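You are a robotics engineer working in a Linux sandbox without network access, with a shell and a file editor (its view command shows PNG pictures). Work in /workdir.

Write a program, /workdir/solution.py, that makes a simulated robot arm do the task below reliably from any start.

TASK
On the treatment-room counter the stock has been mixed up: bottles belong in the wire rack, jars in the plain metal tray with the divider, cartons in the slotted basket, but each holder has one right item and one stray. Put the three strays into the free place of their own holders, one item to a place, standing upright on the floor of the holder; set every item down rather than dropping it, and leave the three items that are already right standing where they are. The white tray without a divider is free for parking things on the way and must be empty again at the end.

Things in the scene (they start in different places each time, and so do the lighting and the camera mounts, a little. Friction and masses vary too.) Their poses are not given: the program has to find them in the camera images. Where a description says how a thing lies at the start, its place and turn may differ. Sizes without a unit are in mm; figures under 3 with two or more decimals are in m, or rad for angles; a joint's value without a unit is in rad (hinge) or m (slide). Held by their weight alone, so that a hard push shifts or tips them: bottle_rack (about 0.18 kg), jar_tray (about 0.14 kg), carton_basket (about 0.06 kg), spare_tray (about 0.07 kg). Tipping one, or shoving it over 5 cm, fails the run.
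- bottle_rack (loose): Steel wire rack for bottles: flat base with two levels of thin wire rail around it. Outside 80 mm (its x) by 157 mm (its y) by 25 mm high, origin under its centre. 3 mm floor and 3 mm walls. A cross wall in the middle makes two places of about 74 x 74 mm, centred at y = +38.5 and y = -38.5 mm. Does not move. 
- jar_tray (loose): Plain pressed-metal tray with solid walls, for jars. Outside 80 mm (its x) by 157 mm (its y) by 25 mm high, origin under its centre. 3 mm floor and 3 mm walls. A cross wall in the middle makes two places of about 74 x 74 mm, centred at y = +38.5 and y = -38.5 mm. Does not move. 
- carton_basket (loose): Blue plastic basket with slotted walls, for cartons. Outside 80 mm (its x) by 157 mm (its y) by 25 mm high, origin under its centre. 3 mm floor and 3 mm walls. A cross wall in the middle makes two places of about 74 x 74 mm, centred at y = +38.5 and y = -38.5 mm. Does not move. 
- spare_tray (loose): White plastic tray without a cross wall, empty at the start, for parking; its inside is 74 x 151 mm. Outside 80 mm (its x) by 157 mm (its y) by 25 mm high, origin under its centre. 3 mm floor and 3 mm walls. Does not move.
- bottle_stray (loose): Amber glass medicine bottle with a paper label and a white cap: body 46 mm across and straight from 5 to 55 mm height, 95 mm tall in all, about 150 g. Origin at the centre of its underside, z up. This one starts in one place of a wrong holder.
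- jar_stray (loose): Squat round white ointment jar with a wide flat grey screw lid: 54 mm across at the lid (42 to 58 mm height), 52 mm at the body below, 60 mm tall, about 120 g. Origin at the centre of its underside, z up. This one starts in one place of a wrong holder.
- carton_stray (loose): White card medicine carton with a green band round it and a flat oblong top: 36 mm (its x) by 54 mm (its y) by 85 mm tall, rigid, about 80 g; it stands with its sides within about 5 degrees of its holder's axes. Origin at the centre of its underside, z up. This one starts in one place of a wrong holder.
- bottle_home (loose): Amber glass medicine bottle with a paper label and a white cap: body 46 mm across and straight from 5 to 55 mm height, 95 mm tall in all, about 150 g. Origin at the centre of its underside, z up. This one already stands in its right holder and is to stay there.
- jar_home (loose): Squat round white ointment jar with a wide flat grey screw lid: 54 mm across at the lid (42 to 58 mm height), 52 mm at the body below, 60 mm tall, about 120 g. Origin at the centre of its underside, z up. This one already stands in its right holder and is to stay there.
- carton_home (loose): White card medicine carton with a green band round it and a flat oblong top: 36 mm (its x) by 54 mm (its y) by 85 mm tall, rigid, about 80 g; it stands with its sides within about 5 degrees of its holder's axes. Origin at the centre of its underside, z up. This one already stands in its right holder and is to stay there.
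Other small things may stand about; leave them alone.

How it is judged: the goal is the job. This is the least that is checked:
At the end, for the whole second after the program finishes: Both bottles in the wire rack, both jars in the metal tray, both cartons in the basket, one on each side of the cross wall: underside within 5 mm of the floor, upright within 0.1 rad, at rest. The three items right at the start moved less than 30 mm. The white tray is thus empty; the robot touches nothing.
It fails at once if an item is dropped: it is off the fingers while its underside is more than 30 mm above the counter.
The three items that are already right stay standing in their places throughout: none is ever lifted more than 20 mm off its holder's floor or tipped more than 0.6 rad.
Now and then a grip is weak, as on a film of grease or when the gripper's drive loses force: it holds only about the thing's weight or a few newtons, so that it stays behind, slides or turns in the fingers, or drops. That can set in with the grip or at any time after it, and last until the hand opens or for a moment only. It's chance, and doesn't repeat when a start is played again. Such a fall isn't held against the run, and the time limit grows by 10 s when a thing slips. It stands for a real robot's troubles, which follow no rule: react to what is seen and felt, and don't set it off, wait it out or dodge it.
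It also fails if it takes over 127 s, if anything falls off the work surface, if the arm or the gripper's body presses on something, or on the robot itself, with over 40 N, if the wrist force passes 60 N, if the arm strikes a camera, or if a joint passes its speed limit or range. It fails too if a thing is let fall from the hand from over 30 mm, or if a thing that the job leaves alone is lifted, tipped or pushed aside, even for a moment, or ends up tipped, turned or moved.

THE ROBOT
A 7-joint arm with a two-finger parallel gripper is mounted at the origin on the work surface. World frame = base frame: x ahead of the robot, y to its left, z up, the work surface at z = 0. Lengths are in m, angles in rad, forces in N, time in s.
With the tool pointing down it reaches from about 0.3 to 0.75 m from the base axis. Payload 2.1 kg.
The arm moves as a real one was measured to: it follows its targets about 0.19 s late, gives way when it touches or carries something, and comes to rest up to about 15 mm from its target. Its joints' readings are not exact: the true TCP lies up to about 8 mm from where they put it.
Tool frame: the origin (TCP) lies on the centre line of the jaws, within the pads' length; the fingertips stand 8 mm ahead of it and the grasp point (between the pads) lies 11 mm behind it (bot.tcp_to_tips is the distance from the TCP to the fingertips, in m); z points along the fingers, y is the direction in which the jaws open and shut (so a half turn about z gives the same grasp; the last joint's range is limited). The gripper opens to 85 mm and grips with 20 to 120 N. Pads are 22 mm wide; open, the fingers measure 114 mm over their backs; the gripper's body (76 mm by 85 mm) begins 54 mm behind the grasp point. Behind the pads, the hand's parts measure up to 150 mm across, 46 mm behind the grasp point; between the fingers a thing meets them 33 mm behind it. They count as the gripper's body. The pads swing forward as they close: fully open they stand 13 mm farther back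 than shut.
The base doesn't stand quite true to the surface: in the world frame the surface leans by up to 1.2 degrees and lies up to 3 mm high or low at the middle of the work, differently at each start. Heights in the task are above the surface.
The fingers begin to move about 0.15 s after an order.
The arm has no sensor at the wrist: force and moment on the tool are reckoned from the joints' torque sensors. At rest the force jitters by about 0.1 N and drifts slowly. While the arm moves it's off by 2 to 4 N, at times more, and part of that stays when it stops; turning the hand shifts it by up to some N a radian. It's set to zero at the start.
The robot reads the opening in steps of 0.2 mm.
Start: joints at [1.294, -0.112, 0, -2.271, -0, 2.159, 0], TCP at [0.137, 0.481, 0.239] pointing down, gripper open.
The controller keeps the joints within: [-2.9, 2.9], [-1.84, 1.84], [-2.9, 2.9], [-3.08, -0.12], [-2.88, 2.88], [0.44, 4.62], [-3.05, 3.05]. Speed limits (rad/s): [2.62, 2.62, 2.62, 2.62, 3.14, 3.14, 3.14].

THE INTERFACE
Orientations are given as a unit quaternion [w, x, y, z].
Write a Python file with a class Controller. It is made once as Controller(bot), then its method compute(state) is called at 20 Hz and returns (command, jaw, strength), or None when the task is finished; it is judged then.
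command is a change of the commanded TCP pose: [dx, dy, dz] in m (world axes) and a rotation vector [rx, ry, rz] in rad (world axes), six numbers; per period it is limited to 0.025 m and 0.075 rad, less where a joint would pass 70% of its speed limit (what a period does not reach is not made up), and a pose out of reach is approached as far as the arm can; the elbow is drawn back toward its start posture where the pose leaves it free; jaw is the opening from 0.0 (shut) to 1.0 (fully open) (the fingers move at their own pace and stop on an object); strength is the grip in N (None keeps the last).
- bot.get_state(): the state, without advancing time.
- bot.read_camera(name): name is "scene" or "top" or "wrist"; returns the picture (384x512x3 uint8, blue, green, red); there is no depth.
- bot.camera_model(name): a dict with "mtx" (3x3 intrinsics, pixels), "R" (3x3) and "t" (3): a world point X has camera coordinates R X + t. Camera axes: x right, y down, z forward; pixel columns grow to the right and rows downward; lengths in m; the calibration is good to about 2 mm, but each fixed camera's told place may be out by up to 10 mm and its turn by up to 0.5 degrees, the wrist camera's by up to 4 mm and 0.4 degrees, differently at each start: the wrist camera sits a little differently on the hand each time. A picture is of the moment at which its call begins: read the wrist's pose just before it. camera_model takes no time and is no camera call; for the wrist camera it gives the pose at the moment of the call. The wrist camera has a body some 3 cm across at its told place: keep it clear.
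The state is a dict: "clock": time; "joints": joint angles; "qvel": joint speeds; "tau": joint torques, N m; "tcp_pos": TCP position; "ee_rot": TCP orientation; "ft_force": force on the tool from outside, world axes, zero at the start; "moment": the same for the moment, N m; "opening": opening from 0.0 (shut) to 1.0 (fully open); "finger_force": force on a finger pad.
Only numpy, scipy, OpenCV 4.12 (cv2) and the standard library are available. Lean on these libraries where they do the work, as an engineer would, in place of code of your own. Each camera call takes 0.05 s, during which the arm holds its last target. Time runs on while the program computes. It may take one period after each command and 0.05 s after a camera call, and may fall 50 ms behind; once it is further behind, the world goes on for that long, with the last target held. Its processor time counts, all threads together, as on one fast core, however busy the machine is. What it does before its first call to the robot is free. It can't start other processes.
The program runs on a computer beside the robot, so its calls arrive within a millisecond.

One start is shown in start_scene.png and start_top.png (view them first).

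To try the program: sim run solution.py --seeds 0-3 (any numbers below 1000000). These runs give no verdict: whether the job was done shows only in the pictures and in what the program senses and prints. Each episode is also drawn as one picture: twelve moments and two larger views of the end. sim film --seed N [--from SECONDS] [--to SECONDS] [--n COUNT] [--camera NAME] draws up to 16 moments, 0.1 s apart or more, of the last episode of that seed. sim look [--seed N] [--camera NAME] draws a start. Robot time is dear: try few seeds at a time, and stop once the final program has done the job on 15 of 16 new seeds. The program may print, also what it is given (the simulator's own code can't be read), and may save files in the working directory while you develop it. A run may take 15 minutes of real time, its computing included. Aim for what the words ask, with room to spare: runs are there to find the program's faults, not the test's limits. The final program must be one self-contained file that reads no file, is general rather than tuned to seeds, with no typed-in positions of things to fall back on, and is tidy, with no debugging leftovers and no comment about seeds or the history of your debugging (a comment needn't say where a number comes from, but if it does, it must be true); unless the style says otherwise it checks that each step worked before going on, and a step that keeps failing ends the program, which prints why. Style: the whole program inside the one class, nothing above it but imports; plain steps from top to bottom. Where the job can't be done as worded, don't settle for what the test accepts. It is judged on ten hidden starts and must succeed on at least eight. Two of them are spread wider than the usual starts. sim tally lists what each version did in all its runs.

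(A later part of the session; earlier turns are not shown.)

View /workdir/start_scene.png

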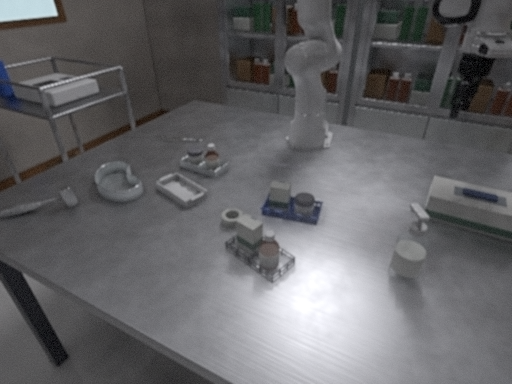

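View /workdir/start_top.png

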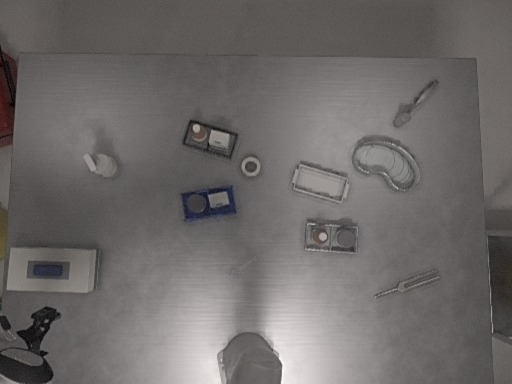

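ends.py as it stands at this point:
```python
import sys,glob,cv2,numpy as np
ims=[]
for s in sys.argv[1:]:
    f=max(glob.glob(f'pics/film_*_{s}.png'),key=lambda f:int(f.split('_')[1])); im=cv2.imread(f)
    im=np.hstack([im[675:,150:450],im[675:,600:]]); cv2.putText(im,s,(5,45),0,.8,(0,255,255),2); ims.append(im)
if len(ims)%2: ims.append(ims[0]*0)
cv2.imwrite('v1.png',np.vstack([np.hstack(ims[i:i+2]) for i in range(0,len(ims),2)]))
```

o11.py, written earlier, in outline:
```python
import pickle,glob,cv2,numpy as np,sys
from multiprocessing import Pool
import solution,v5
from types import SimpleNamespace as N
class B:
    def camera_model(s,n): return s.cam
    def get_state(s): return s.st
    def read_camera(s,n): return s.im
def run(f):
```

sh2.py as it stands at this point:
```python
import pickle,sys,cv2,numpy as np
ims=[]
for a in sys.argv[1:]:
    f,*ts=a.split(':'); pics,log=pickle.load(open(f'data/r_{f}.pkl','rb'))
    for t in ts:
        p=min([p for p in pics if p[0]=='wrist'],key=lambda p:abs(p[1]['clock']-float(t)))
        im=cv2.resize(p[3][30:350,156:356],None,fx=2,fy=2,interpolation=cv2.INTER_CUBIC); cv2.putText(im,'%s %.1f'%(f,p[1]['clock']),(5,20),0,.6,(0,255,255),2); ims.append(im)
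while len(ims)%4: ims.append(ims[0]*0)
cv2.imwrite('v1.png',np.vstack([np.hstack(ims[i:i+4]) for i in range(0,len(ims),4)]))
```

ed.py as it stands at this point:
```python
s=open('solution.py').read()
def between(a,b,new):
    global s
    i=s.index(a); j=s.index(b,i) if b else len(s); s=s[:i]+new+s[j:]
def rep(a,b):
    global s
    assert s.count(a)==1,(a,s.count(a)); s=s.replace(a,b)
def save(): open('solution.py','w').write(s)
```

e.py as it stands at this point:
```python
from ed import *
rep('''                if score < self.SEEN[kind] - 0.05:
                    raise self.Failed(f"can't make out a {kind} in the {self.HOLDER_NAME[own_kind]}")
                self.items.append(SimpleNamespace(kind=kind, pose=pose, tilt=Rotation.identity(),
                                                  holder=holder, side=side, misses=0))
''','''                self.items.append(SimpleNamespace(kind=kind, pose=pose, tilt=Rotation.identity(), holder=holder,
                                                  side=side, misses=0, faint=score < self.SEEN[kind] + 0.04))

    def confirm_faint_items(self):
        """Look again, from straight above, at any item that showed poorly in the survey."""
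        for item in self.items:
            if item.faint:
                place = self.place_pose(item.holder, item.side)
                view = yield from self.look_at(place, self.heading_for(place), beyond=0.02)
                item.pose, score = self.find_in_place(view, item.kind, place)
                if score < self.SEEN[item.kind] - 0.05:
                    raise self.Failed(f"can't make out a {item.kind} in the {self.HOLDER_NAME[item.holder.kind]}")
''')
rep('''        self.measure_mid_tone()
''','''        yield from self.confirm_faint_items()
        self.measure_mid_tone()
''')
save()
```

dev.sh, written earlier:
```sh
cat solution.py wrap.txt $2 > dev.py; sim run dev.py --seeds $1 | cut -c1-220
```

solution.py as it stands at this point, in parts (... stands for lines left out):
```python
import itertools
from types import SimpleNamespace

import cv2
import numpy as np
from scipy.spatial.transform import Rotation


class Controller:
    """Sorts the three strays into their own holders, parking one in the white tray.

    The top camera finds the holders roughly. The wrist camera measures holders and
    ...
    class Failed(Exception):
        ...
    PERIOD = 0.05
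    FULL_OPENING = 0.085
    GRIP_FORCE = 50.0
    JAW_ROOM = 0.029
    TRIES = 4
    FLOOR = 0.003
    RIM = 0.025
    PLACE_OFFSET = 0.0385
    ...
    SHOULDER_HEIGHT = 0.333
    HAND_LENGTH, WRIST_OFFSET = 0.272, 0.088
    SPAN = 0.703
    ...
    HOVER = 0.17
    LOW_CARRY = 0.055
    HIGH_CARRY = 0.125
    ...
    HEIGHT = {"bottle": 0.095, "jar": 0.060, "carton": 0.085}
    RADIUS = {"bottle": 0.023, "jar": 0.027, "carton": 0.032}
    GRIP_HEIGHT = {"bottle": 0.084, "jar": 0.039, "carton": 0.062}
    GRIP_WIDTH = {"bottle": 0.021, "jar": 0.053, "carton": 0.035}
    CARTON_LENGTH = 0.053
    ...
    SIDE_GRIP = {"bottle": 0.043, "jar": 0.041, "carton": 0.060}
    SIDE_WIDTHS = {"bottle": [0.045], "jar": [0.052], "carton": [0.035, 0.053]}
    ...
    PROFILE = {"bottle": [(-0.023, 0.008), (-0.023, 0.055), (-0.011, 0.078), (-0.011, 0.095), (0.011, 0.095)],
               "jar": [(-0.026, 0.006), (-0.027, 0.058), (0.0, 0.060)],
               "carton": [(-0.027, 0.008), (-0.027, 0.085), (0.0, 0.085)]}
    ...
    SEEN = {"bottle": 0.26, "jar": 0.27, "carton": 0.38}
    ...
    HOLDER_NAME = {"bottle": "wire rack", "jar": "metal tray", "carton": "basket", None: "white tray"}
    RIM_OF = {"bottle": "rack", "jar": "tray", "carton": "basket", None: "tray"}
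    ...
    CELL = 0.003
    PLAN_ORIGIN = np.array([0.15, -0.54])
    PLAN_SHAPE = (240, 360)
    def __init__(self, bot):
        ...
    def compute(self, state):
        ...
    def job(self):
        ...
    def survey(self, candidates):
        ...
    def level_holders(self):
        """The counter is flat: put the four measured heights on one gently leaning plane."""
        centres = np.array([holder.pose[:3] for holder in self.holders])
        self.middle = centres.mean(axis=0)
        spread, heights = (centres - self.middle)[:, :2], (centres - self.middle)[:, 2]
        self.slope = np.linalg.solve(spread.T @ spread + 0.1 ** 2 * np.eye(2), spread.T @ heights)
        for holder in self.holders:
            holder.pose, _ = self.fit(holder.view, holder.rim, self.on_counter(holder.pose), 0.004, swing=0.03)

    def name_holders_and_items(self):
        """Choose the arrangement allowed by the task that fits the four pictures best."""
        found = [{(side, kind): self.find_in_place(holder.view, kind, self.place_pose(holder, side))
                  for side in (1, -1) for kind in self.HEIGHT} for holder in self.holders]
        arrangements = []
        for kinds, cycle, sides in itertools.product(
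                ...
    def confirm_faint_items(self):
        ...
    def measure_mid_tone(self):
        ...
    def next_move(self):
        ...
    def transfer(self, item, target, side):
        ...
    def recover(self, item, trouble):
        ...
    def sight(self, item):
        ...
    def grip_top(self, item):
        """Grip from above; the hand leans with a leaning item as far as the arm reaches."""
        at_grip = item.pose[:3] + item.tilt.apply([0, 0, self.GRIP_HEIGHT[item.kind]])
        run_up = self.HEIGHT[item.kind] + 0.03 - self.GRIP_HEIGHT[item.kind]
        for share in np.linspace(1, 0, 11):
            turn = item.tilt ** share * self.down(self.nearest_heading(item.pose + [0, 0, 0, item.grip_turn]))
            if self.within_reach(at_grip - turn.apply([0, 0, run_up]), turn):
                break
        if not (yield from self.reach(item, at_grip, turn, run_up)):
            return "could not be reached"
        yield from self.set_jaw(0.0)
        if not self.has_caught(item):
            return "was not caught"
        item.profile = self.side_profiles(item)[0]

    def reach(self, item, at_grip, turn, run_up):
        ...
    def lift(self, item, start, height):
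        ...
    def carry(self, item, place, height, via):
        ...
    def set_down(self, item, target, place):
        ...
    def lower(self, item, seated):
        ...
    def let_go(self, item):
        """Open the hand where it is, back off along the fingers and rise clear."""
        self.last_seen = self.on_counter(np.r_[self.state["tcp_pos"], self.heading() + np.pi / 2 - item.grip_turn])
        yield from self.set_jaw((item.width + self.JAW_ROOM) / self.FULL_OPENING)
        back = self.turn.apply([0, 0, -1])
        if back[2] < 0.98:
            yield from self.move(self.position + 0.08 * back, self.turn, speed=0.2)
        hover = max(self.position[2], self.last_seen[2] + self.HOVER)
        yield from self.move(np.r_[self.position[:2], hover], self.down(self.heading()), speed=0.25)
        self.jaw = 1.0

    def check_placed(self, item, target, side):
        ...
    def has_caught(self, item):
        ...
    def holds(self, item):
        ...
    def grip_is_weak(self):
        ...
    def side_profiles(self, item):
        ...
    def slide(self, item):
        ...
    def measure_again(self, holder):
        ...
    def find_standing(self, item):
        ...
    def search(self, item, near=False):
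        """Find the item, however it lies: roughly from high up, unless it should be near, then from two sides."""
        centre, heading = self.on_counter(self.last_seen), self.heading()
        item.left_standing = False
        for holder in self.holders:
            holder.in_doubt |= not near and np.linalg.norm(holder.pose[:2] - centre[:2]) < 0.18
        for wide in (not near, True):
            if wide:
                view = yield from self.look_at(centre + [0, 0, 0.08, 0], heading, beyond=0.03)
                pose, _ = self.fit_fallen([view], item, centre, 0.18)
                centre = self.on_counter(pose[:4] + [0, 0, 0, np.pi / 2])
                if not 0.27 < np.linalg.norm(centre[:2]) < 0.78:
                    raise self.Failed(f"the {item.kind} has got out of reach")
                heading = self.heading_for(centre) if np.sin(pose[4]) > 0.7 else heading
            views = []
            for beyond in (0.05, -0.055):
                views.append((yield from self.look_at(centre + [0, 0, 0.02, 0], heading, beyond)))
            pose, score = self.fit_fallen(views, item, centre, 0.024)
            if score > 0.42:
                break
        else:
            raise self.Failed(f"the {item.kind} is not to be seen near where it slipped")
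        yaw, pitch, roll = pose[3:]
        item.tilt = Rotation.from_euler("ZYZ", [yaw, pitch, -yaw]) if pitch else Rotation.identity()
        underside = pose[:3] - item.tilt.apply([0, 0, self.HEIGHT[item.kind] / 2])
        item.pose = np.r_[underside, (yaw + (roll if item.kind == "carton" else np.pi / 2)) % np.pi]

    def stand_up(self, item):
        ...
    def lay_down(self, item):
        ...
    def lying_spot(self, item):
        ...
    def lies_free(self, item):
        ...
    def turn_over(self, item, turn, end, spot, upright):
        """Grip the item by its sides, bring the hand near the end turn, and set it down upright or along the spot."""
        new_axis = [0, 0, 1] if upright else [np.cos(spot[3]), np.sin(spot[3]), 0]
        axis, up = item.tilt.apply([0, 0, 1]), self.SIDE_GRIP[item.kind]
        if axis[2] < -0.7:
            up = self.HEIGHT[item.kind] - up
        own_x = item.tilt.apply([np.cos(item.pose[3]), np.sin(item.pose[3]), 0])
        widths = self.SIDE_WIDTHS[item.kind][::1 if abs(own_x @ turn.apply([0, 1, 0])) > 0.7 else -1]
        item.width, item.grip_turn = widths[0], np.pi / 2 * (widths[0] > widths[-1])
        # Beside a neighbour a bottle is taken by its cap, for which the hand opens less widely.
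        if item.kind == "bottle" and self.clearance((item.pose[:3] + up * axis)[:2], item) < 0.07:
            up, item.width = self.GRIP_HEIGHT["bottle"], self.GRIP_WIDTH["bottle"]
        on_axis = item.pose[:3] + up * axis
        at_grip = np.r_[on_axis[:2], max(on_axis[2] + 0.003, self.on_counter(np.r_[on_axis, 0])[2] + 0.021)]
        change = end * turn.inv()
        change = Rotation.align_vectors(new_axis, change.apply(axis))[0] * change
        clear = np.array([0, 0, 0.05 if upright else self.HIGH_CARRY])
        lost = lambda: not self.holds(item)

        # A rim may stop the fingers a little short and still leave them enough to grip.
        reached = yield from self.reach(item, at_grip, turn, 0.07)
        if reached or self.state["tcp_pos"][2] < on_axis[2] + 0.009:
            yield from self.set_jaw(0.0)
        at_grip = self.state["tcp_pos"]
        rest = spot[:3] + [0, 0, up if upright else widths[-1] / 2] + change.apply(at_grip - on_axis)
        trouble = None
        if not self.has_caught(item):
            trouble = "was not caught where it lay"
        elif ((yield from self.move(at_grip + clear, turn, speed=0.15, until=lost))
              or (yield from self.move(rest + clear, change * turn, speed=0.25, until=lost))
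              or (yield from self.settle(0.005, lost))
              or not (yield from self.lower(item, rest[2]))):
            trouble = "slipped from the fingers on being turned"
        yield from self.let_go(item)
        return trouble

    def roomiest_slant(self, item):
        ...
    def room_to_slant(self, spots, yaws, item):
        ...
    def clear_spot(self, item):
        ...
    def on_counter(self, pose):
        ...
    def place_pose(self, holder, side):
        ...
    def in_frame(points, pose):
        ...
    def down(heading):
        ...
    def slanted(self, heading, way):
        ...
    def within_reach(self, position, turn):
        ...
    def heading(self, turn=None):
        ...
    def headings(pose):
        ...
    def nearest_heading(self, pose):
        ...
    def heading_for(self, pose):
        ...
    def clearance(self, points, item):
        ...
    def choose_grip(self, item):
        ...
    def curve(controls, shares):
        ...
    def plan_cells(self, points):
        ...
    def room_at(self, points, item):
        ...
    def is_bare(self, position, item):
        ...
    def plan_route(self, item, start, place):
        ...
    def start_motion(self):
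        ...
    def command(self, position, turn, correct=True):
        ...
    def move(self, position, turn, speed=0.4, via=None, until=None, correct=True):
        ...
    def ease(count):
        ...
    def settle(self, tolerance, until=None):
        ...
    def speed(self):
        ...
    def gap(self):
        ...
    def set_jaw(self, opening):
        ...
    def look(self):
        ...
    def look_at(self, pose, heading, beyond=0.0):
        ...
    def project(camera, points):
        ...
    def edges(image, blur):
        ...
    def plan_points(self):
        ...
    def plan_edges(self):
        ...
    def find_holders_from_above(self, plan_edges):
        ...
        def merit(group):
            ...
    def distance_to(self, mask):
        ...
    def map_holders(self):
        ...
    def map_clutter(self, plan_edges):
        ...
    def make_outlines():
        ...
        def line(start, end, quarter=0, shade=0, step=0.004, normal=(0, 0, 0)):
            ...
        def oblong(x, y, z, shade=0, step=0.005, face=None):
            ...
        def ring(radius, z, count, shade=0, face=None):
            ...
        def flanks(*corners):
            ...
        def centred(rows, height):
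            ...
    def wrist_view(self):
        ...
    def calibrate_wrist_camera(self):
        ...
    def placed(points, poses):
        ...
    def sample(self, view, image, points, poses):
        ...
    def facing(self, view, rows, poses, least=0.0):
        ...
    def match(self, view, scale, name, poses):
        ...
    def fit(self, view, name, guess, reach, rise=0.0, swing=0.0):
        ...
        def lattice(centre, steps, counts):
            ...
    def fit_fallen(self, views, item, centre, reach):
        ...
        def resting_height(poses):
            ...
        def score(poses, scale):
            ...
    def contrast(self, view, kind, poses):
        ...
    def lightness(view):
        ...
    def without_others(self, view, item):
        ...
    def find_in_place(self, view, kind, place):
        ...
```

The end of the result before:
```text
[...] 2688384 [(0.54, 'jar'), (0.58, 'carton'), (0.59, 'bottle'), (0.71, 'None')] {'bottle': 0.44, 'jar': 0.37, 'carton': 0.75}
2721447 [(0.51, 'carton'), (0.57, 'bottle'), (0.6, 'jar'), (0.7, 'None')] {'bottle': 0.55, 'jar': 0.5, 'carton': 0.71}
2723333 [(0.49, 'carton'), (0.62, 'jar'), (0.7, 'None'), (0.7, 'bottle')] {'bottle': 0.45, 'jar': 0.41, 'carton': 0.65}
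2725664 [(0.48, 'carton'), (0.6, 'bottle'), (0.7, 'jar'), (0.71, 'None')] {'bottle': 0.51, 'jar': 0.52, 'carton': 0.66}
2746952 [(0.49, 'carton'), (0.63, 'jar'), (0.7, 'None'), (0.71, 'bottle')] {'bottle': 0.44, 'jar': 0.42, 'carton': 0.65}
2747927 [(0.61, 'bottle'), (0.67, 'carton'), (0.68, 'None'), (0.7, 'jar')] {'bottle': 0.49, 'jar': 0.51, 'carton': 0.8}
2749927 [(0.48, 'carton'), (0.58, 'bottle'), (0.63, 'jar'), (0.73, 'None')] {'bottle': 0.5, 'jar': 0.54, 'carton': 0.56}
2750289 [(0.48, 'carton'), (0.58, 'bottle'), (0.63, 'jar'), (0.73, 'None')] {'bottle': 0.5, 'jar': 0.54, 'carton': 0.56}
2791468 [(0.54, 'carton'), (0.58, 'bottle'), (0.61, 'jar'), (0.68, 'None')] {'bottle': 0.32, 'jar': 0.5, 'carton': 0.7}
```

```bash
cd /workdir; sim run solution.py --seeds 110-115 | grep -v 'printed\|drawn' | sed 's/(forces.*limit)//'; python3 ends.py 110 111 112 113 114 115
```

View /workdir/v1.png

```text
seed 110: ran (76.23 s, 3.08 s of it while the program computed)
  peaks : {'wrist_N': 9.75, 'joint_speed': 0.42}
    Done at 74.9 s: every item stands in its own holder.
seed 111: ran (77.51 s, 3.01 s of it while the program computed)
  peaks : {'wrist_N': 8.42, 'joint_speed': 0.47}
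    33.2 s: the carton was held too weakly on lifting.
    53.0 s: the bottle was held too weakly on lifting.
    Done at 76.2 s: every item stands in its own holder.
seed 112: ran (80.05 s, 3.05 s of it while the program computed)
  peaks : {'wrist_N': 8.13, 'joint_speed': 0.4}
    Done at 78.7 s: every item stands in its own holder.
seed 113: ran (60.99 s, 2.99 s of it while the program computed)
  peaks : {'wrist_N': 8.2, 'joint_speed': 0.4}
    Done at 59.6 s: every item stands in its own holder.
seed 114: ran (68.5 s, 2.95 s of it while the program computed)
  peaks : {'wrist_N': 9.62, 'joint_speed': 0.38}
    Done at 67.2 s: every item stands in its own holder.
seed 115: ran (65.5 s, 3.05 s of it while the program computed)
  peaks : {'wrist_N': 7.44, 'joint_speed': 0.45}
    Done at 64.2 s: every item stands in its own holder.
6 run
```

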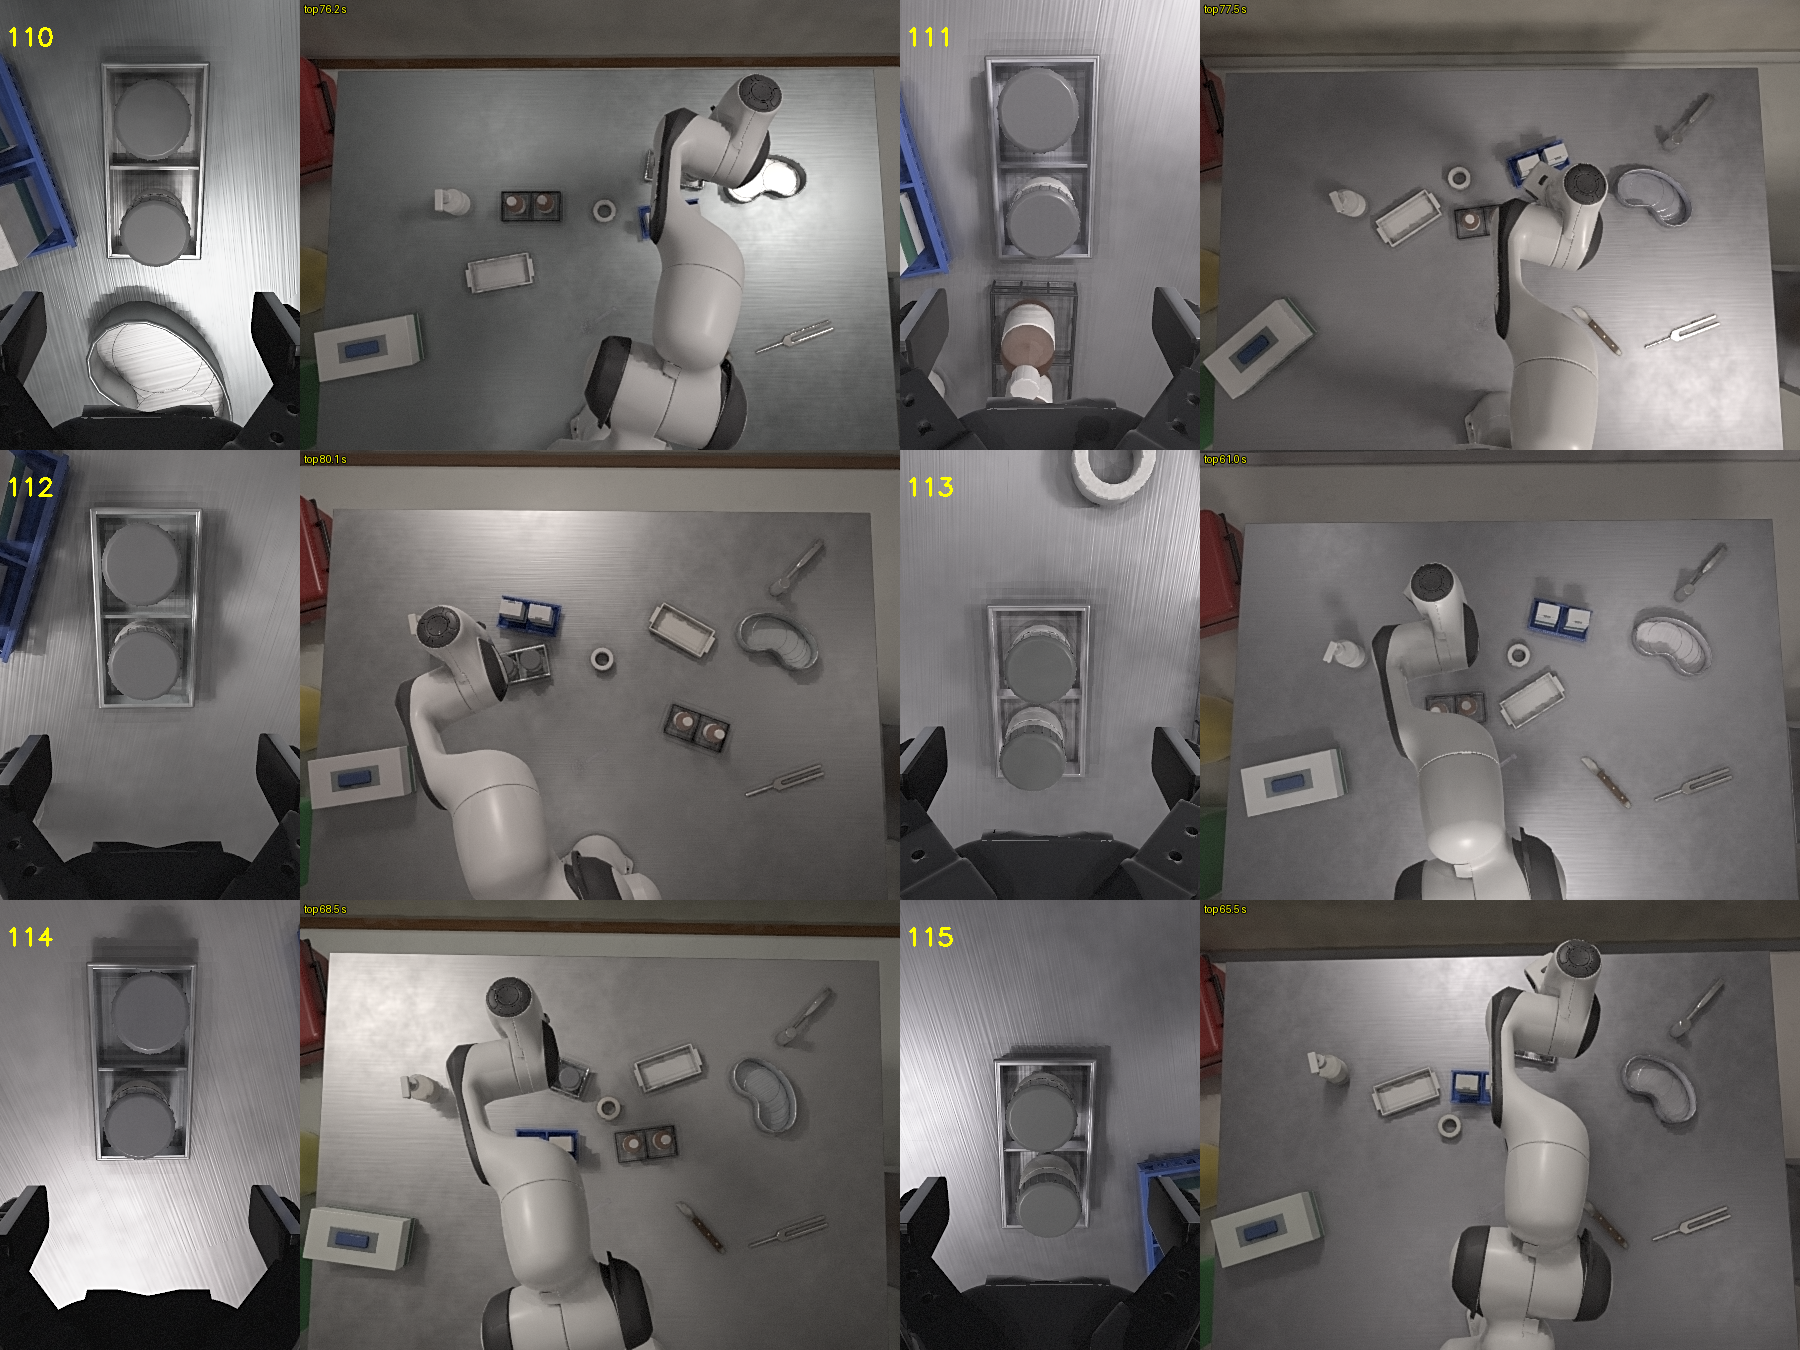

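```bash
cd /workdir; sim run solution.py --seeds 116-120 | grep -v 'printed\|drawn' | sed 's/(forces.*limit)//'
```

```text
seed 116: ran (67.93 s, 3.03 s of it while the program computed)
  peaks : {'wrist_N': 7.93, 'joint_speed': 0.36}
    Done at 66.6 s: every item stands in its own holder.
seed 117: ran (93.23 s, 5.98 s of it while the program computed)
  peaks : {'wrist_N': 8.91, 'joint_speed': 0.43}
    49.8 s: the bottle was not caught.
    59.9 s: the bottle was not caught.
    Done at 91.9 s: every item stands in its own holder.
seed 118: ran (66.23 s, 3.08 s of it while the program computed)
  peaks : {'wrist_N': 10.85, 'joint_speed': 0.38}
    Done at 64.9 s: every item stands in its own holder.
seed 119: ran (58.63 s, 3.08 s of it while the program computed)
  peaks : {'wrist_N': 7.59, 'joint_speed': 0.35}
    Done at 57.3 s: every item stands in its own holder.
seed 120: ran (62.6 s, 2.95 s of it while the program computed)
  peaks : {'wrist_N': 7.97, 'joint_speed': 0.41}
    Done at 61.2 s: every item stands in its own holder.
5 run
```

```bash
cd /workdir; sim film --seed 117 --from 43 --to 72 --n 16 --camera wrist
```

```text
picture: /workdir/pics/part_4_117.png
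```

View /workdir/pics/part_4_117.png

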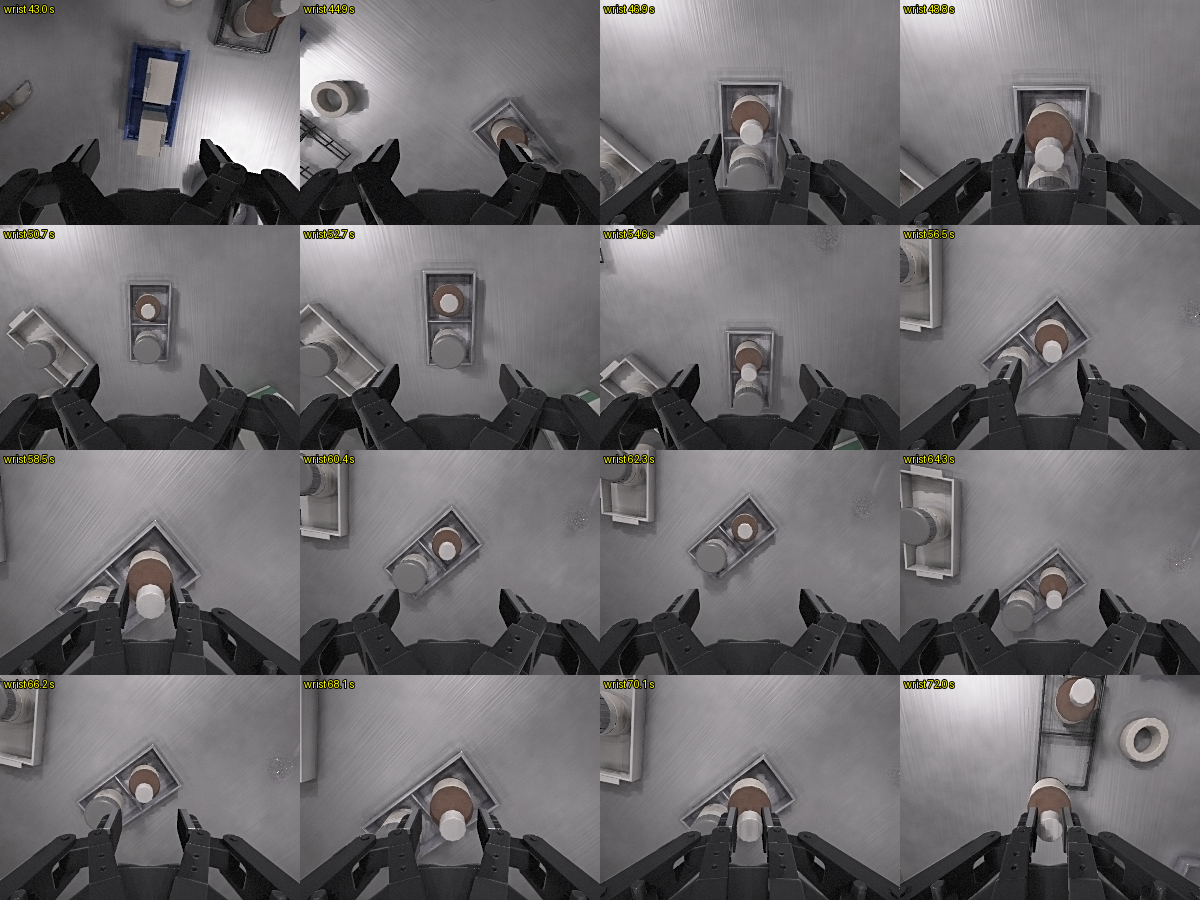

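```bash
cd /workdir; sim film --seed 117 --from 47.4 --to 48.9 --n 16 --camera wrist; sed -n '/def set_jaw/,/def look(/p' solution.py
```

```text
picture: /workdir/pics/part_5_117.png
    def set_jaw(self, opening):
        """Order an opening and wait until the fingers stop."""
        self.jaw, gaps = opening, []
        while len(gaps) < 7 or (np.ptp(gaps[-3:]) > 0.0003 and len(gaps) < 50):
            yield self.command(self.position, self.turn, correct=False)
            gaps.append(self.gap())

    def look(self):
```

View /workdir/pics/part_5_117.png

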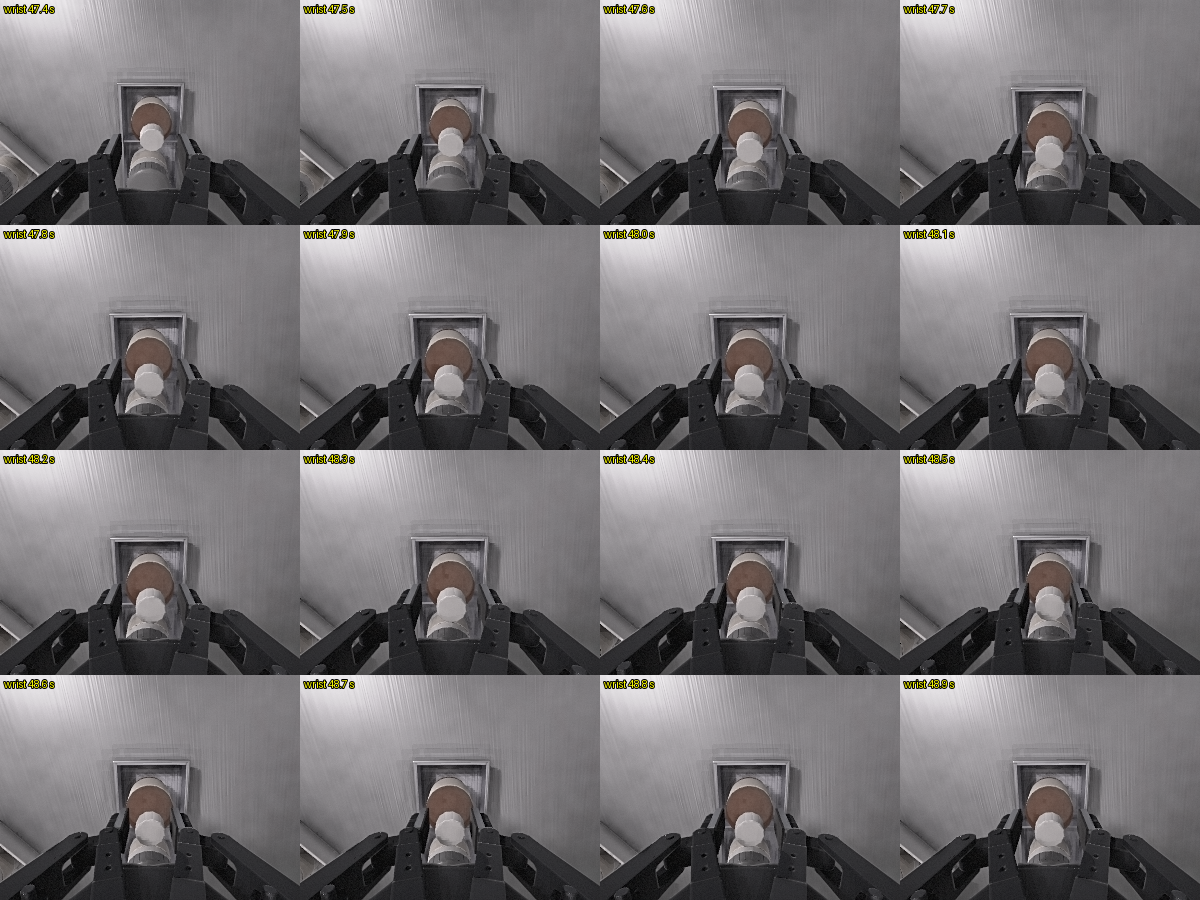

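```bash
cd /workdir; cat > x.txt <<'E'

Inner = Controller
class Controller(Inner):
    def grip_top(s, item):
        if not hasattr(s,'p'): s.p=1; print([np.round(h.pose,4).tolist() for h in s.holders], s.slope)
        r=yield from super().grip_top(item)
        print(item.kind, round(s.state['clock'],1), np.round(item.pose,4), np.round(s.state['tcp_pos'],4), round(s.gap()*1000,1), np.round(s.state['ft_force'],1), r)
        return r
E
bash dev.sh 117 x.txt
```

```text
seed 117: ran (80.91 s, 7.16 s of it while the program computed)
  peaks (forces smoothed over 0.04 s; joint_speed as a share of its limit): {'wrist_N': 10.41, 'joint_speed': 0.43}
  printed:
    [[0.6114, 0.2866, 0.0025, 0.5701], [0.4028, 0.2608, -0.0093, -0.1165], [0.6482, -0.0498, 0.0076, -0.0854], [0.5103, -0.215, 0.0013, -0.0547]] [ 0.05691274 -0.00943772]
    jar 17.6 [ 0.5016 -0.2519  0.0043 -0.0547] [ 0.504  -0.2517  0.0461] 51.9 [-6.6  4.7 -1.7] None
    carton 32.8 [ 0.6471 -0.0074  0.0106 -0.1696] [ 0.648  -0.0076  0.0735] 34.9 [-2.7 -0.8  2.2] None
    bottle 48.9 [ 0.3959  0.227  -0.0063 -0.1165] [0.3969 0.2274 0.0784] 36.7 [-0.9 -1.4 -0.6] was not caught
    50.1 s: the bottle was not caught.
    bottle 58.8 [ 0.4027  0.2256 -0.0062  1.5078] [0.4042 0.2264 0.0814] 33.4 [-5.3 -2.2  2.3] was not caught
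    60.0 s: the bottle was not caught.
    bottle 68.6 [ 0.4059  0.2247 -0.0041  1.579 ] [0.4057 0.2252 0.0808] 33.8 [-4.4 -4.2 -1.7] was not caught
    69.8 s: the bottle was not caught.
    bottle 78.4 [ 0.4084  0.2231 -0.0037  1.632 ] [0.4086 0.2229 0.0813] 33.0 [-5.6 -1.9  0.6] was not caught
    79.6 s: the bottle was not caught.
    Stopped at 79.6 s: the bottle could not be moved in 4 tries.
    data/r_2927222.pkl
seed 117 drawn, picture: /workdir/pics/film_65_117.png
1 run
```

```bash
cd /workdir; cat > o13.py <<'E'
import pickle,glob,cv2,numpy as np,sys
from multiprocessing import Pool
import solution
from o11 import B
np.set_printoptions(precision=1,suppress=True,linewidth=200)
def run(f):
    pics,log=pickle.load(open(f,'rb')); W=[p for p in pics if p[0]=='wrist']; T=[p for p in pics if p[0]=='top']
    b=B(); c=solution.Controller(b)
    n,b.st,b.cam,b.im=W[0]; c.calibrate_wrist_camera(); n,b.st,b.cam,b.im=T[0]; cand=c.find_holders_from_above(c.plan_edges()); it=iter(W[1:])
    def look_at(*a,**k):
        n,b.st,b.cam,b.im=next(it); return c.wrist_view()
        yield
    c.look_at=look_at; c.turn=c.down(0)
    list(c.survey(cand)); raw=[h.pose.copy() for h in c.holders]; c.level_holders(); c.name_holders_and_items(); o=[]
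    for h,r in sorted(zip(c.holders,raw),key=lambda a:str(a[0].kind)):
        zs=['%s%.0f'%(i.kind[0],1000*(c.fit(h.view,i.kind,i.pose,.008,rise=.018,swing=.03*(i.kind=='carton'))[0][2]-.003)) for i in c.items if i.holder is h]
        o.append('%s %5.1f>%5.1f %-9s'%(str(h.kind)[0],r[2]*1000,h.pose[2]*1000,' '.join(zs)))
    return f[7:14],' | '.join(o),c.slope*1000
if __name__=='__main__':
    for r in Pool(4).map(run,sorted(glob.glob('data/r_2[4-9]?????.pkl'))): print(*r)
E
OMP_NUM_THREADS=1 python3 o13.py; python3 sh2.py 2927222:3:5.5:8:10
```

View /workdir/v1.png

```text
2473743 N   2.0>  2.5           | b   0.5>  1.0 b-3 c1    | c   7.2>  7.3 c1 j4     | j   8.6>  7.4 j-5 b7    [-8.5 23. ]
2474548 N   2.4>  3.1           | b  10.3> 10.2 b2 c7     | c   4.3>  4.1 c-1 j-4   | j  11.8> 11.3 j-2 b2    [-5.8 20. ]
2477665 N  -0.8>  0.2           | b  -1.3> -1.5 b-1 c-4   | c   8.9>  7.7 c3 j-5    | j   2.7>  3.1 j-6 b1    [-18.1 -20.7]
2478724 N   2.4>  2.5           | b   2.1>  2.6 b-1 c2    | c   5.8>  5.8 c2 j4     | j   5.9>  5.4 j-11 b0   [ -4.6 -11.3]
2482501 N   5.0>  7.2           | b   5.5>  7.7 b4 c-0    | c   8.9>  6.7 c3 j7     | j  11.0>  8.7 j6 b10    [ 8.6 -6.8]
2483086 N   5.1>  5.1           | b   1.0>  1.7 b-4 c-0   | c   3.7>  3.1 c-2 j-12  | j   6.0>  5.8 j-4 b-0   [-10.2  -6.5]
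2485493 N   0.5>  1.8           | b   2.4>  3.6 b-1 c3    | c   4.2>  2.8 c-3 j3    | j   3.9>  2.8 j-16 b3   [-6.   1.2]
2490289 N   6.2>  6.0           | b   3.4>  3.6 b-0 c-1   | c   6.5>  6.2 c0 j5     | j   4.2>  4.5 j-9 b-3   [9.7 1.9]
2532875 N   8.7>  9.6           | b   1.0>  2.8 b-3 c2    | c   8.1>  6.6 c4 j10    | j   7.2>  6.0 j-8 b1    [-15.1  -9.6]
2533042 N   0.1>  0.4           | b   2.6>  2.7 b-5 c5    | c  10.8>  9.8 c4 j6     | j   7.7>  8.2 j-15 b1   [11.  18.7]
2535931 N   5.8>  8.6           | b  -2.4> -4.3 b-5 c2    | c  13.4>  6.9 c5 j10    | j  -5.5>  0.2 j-0 b9    [  1.5 -34.5]
2536341 N  -0.8>  0.5           | b  -0.8> -1.1 b-10 c-5  | c   5.1>  5.4 c2 j-9    | j   6.2>  5.0 j-5 b-3   [-3.8 19.1]
2561389 N   2.0>  2.1           | b  -0.2>  0.4 b-4 c0    | c   8.7>  9.1 c7 j5     | j   8.4>  7.1 j-15 b6   [-11.4 -17.4]
2561794 N   0.5>  2.7           | b   4.6>  6.2 b7 c3     | c   6.6>  4.3 c2 j5     | j   7.0>  5.5 j-4 b5    [14.1 -5.3]
2562350 N   1.3>  2.8           | b   4.0>  4.4 b-5 c1    | c   8.8>  7.7 c5 j-3    | j   7.9>  7.1 j-15 b-1  [24.1 14.9]
2594548 N   0.4> -0.7           | b  -2.0> -0.4 b-1 c-2   | c   3.0>  1.5 c-3 j-1   | j   0.6>  1.6 j-11 b-4  [-0.3  7.2]
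2607446 N   4.8>  7.0           | b   5.2>  5.8 b-2 c4    | c  11.3>  9.3 c4 j7     | j   4.1>  3.3 j-10 b3   [ 12.2 -10.3]
2617608 N   3.2>  3.7           | b   2.9>  3.4 b2 c1     | c   5.6>  5.4 c-1 j3    | j   5.6>  4.8 j-5 b0    [11.   1.2]
2647584 N   0.0>  0.3           | b  -1.0> -0.2 b-3 c1    | c   3.9>  3.0 c-2 j2    | j   7.0>  6.8 j-8 b7    [-19.9  -6.1]
2657963 N   2.4>  4.6           | b   8.4>  9.9 b9 c8     | c   8.9>  7.4 c6 j4     | j  10.0>  7.8 j1 b0     [15.7  8.9]
2672502 N   1.4>  1.9           | b   8.6>  7.8 b-2 c4    | c   1.5>  1.2 c-2 j-0   | j   6.1>  6.7 j-12 b3   [  2.  -11.8]
2673051 N   3.0>  3.9           | b   6.1>  5.3 b1 c6     | c   6.8>  6.4 c6 j5     | j   7.4>  7.6 j-17 b4   [ 8.6 -6.7]
2673588 N   4.4>  4.4           | b   8.1>  8.1 b7 c6     | c   2.7>  2.9 c-5 j-8   | j   7.8>  7.5 j-4 b7    [ 2.9 10.4]
2674538 N   0.7> -0.3           | b  -7.3> -4.3 b2 c-4    | c   7.5>  8.0 c5 j1     | j   4.7>  2.1 j-17 b1   [-35.8 -10.3]
2683080 N   0.8>  2.0           | b   0.4>  1.7 b-10 c-2  | c   1.7>  0.8 c-5 j-3   | j   4.2>  2.6 j-8 b-6   [-4.4  2.2]
2688198 N   5.6>  4.2           | b  -6.0> -1.2 b-8 c1    | c   5.7>  1.7 c-0 j-5   | j   8.4>  9.0 j-9 b-3   [-33.3  12.9]
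2688384 N   5.6>  4.2           | b  -6.0> -1.2 b-8 c1    | c   5.7>  1.7 c-0 j-5   | j   8.4>  9.0 j-9 b-3   [-33.3  12.9]
2721447 N   1.1> -0.4           | b  -7.3> -3.9 b-1 c-5   | c   6.5>  7.4 c5 j2     | j   5.0>  2.1 j-19 b1   [-33.6  -9.1]
2723333 N   1.4>  1.7           | b   7.9>  7.5 b-2 c4    | c   1.4>  1.3 c-3 j-0   | j   6.4>  6.6 j-11 b3   [  0.8 -11.5]
2725664 N   3.0>  3.4           | b   2.8>  3.3 b1 c1     | c   5.7>  5.5 c-1 j2    | j   5.5>  4.8 j-5 b-1   [12.   0.9]
2746952 N   1.1>  1.5           | b   8.1>  7.6 b-3 c5    | c   1.4>  1.2 c-3 j-0   | j   6.4>  6.7 j-11 b2   [  0.2 -12.1]
2747927 N   0.2>  1.9           | b   6.5>  7.3 b-6 c5    | c   0.3> -0.5 c-2 j-8   | j   9.0>  7.5 j-3 b-4   [ -0.  -16.3]
2749927 N   8.1>  7.6           | b   2.4>  3.9 b1 c5     | c   8.1>  8.4 c1 j5     | j   6.5>  5.2 j-3 b1    [  9.  -11.6]
2750289 N   8.1>  7.6           | b   2.4>  3.9 b1 c5     | c   8.1>  8.4 c1 j5     | j   6.5>  5.2 j-3 b1    [  9.  -11.6]
2791468 N   2.6>  4.9           | b   5.7>  7.9 b4 c6     | c   7.4>  5.5 c7 j-4    | j   9.9>  7.3 j-5 b7    [-2.5 -6.7]
2927222 N   8.4>  2.5           | b   3.4>  7.6 b5 c2     | c   4.6>  1.3 c-1 j2    | j -14.3> -9.3 j-0 b3    [56.9 -9.4]
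```

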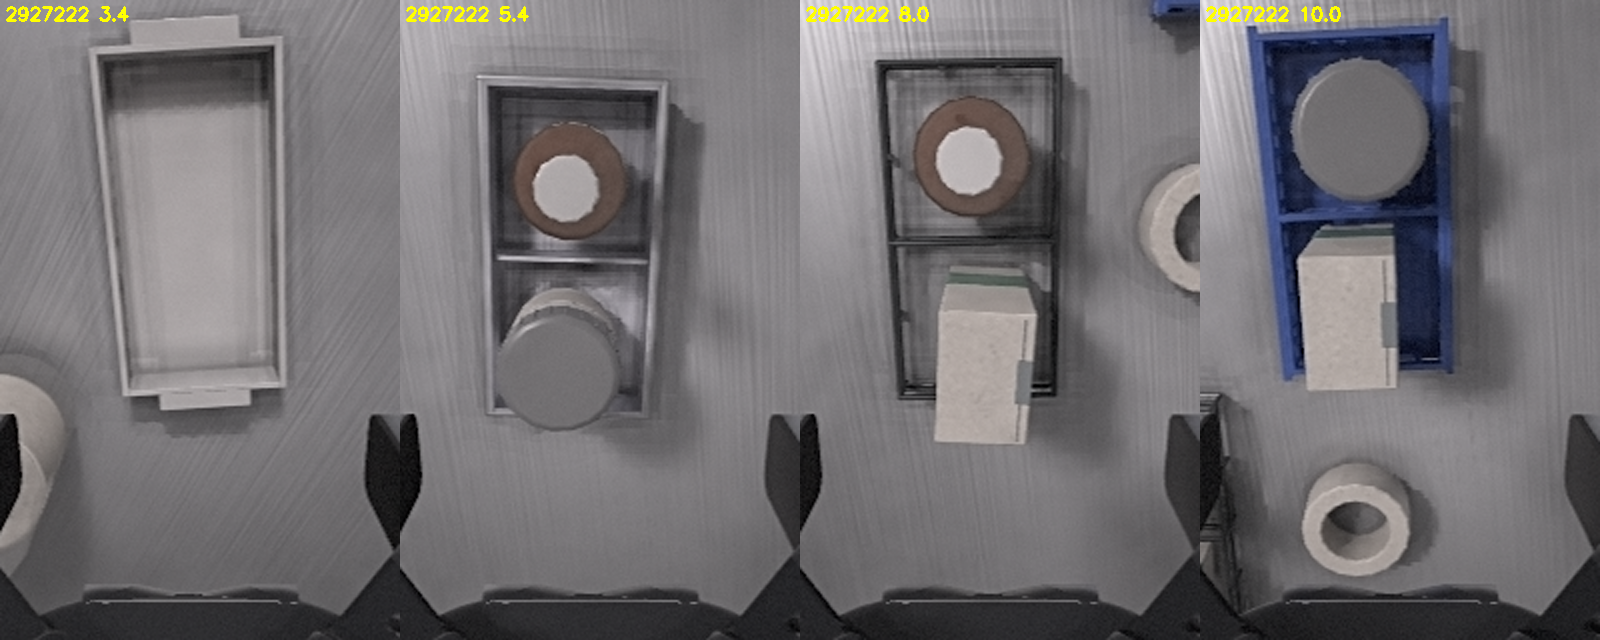

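```bash
cd /workdir; cp solution.py v6.py; cat > e.py <<'E'
from ed import *
rep('''from scipy.spatial.transform''','''from scipy.optimize import least_squares
from scipy.spatial.transform''')
between('''        """The counter is flat: put''','''        for holder in self.holders:
            holder.pose, _ = self.fit(holder.view''','''        """The counter is flat: put the four measured heights on one gently leaning plane.

        Glints on a rim can spoil a height, so one that disagrees counts for little.
        """
        centres = np.array([holder.pose[:3] for holder in self.holders])
        middle = centres[:, :2].mean(axis=0)

        def misfits(plane):
            return np.r_[plane[0] + (centres[:, :2] - middle) @ plane[1:] - centres[:, 2], 0.2 * plane[1:]]

        plane = least_squares(misfits, [np.median(centres[:, 2]), 0, 0], loss="cauchy", f_scale=0.004,
                              bounds=([-np.inf, -0.025, -0.025], [np.inf, 0.025, 0.025])).x
        self.middle, self.slope = np.r_[middle, plane[0]], plane[1:]
''')
between('''        if not (yield from self.reach(item, at_grip, turn, run_up)):''','''        if not self.has_caught(item):
            return "was not caught"''','''        # Fingers that stop short of a bottle's cap have met its shoulder: they try again higher up.
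        for higher in (0.0, 0.007, 0.014):
            if not (yield from self.reach(item, at_grip - turn.apply([0, 0, higher]), turn, run_up - higher)):
                return "could not be reached"
            yield from self.set_jaw(0.0)
            if item.kind != "bottle" or self.gap() < item.width + 0.005:
                break
            yield from self.open_for(item)
''')
rep('''        yield from self.set_jaw((item.width + self.JAW_ROOM) / self.FULL_OPENING)
''','''        yield from self.open_for(item)
''')
rep('''    def look(self):''','''    def open_for(self, item):
        yield from self.set_jaw((item.width + self.JAW_ROOM) / self.FULL_OPENING)

    def look(self):''')
save()
E
python3 e.py; OMP_NUM_THREADS=1 python3 o13.py | sed -E 's/ [bcj]-?[0-9]+ [bcj]-?[0-9]+ */ /g'; sed -n '/def grip_top/,/def reach/p' solution.py
```

```text
2473743 N   2.0>  3.1           | b   0.5>  1.3 | c   7.2>  7.0 | j   8.6>  6.4 [-2.8 18.2]
2474548 N   2.4>  3.7           | b  10.3> 10.2 | c   4.3>  4.2 | j  11.8> 10.8 [-2.4 17.9]
2477665 N  -0.8>  0.5           | b  -1.3> -1.3 | c   8.9>  5.6 | j   2.7>  3.5 [ -7.4 -15.1]
2478724 N   2.4>  2.8           | b   2.1>  3.0 | c   5.8>  5.4 | j   5.9>  5.1 [-2.9 -8.6]
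2482501 N   5.0>  7.4           | b   5.5>  7.5 | c   8.9>  7.2 | j  11.0>  7.9 [ 2.5 -2.2]
2483086 N   5.1>  5.2           | b   1.0>  2.3 | c   3.7>  3.0 | j   6.0>  5.3 [-4.7 -5.7]
2485493 N   0.5>  2.1           | b   2.4>  3.3 | c   4.2>  2.6 | j   3.9>  2.9 [-2.9  1.5]
2490289 N   6.2>  5.7           | b   3.4>  4.0 | c   6.5>  5.8 | j   4.2>  4.7 [6.5 1.5]
2532875 N   8.7>  8.9           | b   1.0>  4.3 | c   8.1>  7.1 | j   7.2>  5.8 [-6.6 -7.1]
2533042 N   0.1>  1.2           | b   2.6>  2.5 | c  10.8>  9.1 | j   7.7>  8.2 [ 5.9 16.9]
2535931 N   5.8>  5.4           | b  -2.4> -2.4 | c  13.4>  4.2 | j  -5.5>  0.1 [ -0.2 -21.1]
2536341 N  -0.8>  1.0           | b  -0.8> -0.6 | c   5.1>  4.8 | j   6.2>  4.7 [-1.9 16. ]
2561389 N   2.0>  1.9           | b  -0.2>  1.4 | c   8.7>  8.9 | j   8.4>  6.6 [ -4.5 -14.9]
2561794 N   0.5>  4.3           | b   4.6>  5.5 | c   6.6>  4.7 | j   7.0>  5.5 [ 5.6 -1.3]
2562350 N   1.3>  4.6           | b   4.0>  4.8 | c   8.8>  6.5 | j   7.9>  6.8 [12.4  5.1]
2594548 N   0.4> -0.3           | b  -2.0> -0.1 | c   3.0>  1.2 | j   0.6>  1.3 [-0.2  4.9]
2607446 N   4.8>  6.7           | b   5.2>  5.4 | c  11.3>  8.0 | j   4.1>  4.2 [ 6.2 -7.3]
2617608 N   3.2>  3.9           | b   2.9>  3.9 | c   5.6>  5.0 | j   5.6>  4.6 [5.9 0.2]
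2647584 N   0.0>  0.8           | b  -1.0>  0.2 | c   3.9>  2.8 | j   7.0>  6.1 [-15.8  -5.7]
2657963 N   2.4>  6.4           | b   8.4>  9.0 | c   8.9>  8.1 | j  10.0>  7.7 [5.5 4.9]
2672502 N   1.4>  2.0           | b   8.6>  7.5 | c   1.5>  1.5 | j   6.1>  6.5 [  1.3 -10.8]
2673051 N   3.0>  4.5           | b   6.1>  5.2 | c   6.8>  6.6 | j   7.4>  7.1 [ 4.1 -5.3]
2673588 N   4.4>  4.6           | b   8.1>  7.8 | c   2.7>  3.3 | j   7.8>  7.3 [2.6 9.1]
2674538 N   0.7>  1.0           | b  -7.3> -1.5 | c   7.5>  6.7 | j   4.7>  3.1 [-25.   -6.3]
2683080 N   0.8>  2.0           | b   0.4>  1.5 | c   1.7>  1.1 | j   4.2>  2.3 [-2.3  1.7]
2688198 N   5.6>  6.2           | b  -6.0>  4.4 | c   5.7>  4.9 | j   8.4>  7.2 [-7.1  4.5]
2688384 N   5.6>  6.2           | b  -6.0>  4.4 | c   5.7>  4.9 | j   8.4>  7.2 [-7.1  4.5]
2721447 N   1.1>  1.5           | b  -7.3> -0.0 | c   6.5>  5.8 | j   5.0>  3.4 [-18.9  -4. ]
2723333 N   1.4>  1.9           | b   7.9>  7.2 | c   1.4>  1.6 | j   6.4>  6.4 [  0.6 -10.6]
2725664 N   3.0>  3.6           | b   2.8>  3.8 | c   5.7>  5.0 | j   5.5>  4.5 [ 6.5 -0.1]
2746952 N   1.1>  1.7           | b   8.1>  7.3 | c   1.4>  1.5 | j   6.4>  6.5 [  0.3 -11.1]
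2747927 N   0.2>  2.0           | b   6.5>  7.0 | c   0.3>  0.0 | j   9.0>  7.0 [ -0.9 -14.2]
2749927 N   8.1>  7.7           | b   2.4>  4.8 | c   8.1>  7.8 | j   6.5>  5.4 [ 3.2 -8.3]
2750289 N   8.1>  7.7           | b   2.4>  4.8 | c   8.1>  7.8 | j   6.5>  5.4 [ 3.2 -8.3]
2791468 N   2.6>  5.5           | b   5.7>  7.3 | c   7.4>  5.9 | j   9.9>  6.8 [-1.9 -3.7]
2927222 N   8.4>  6.6           | b   3.4>  5.0 | c   4.6>  4.0 | j -14.3>  6.2 [1.2 4.9]
    def grip_top(self, item):
        """Grip from above; the hand leans with a leaning item as far as the arm reaches."""
        at_grip = item.pose[:3] + item.tilt.apply([0, 0, self.GRIP_HEIGHT[item.kind]])
        run_up = self.HEIGHT[item.kind] + 0.03 - self.GRIP_HEIGHT[item.kind]
        for share in np.linspace(1, 0, 11):
            turn = item.tilt ** share * self.down(self.nearest_heading(item.pose + [0, 0, 0, item.grip_turn]))
            if self.within_reach(at_grip - turn.apply([0, 0, run_up]), turn):
                break
        # Fingers that stop short of a bottle's cap have met its shoulder: they try again higher up.
        for higher in (0.0, 0.007, 0.014):
            if not (yield from self.reach(item, at_grip - turn.apply([0, 0, higher]), turn, run_up - higher)):
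                return "could not be reached"
            yield from self.set_jaw(0.0)
            if item.kind != "bottle" or self.gap() < item.width + 0.005:
                break
            yield from self.open_for(item)
        if not self.has_caught(item):
            return "was not caught"
        item.profile = self.side_profiles(item)[0]

    def reach(self, item, at_grip, turn, run_up):
```

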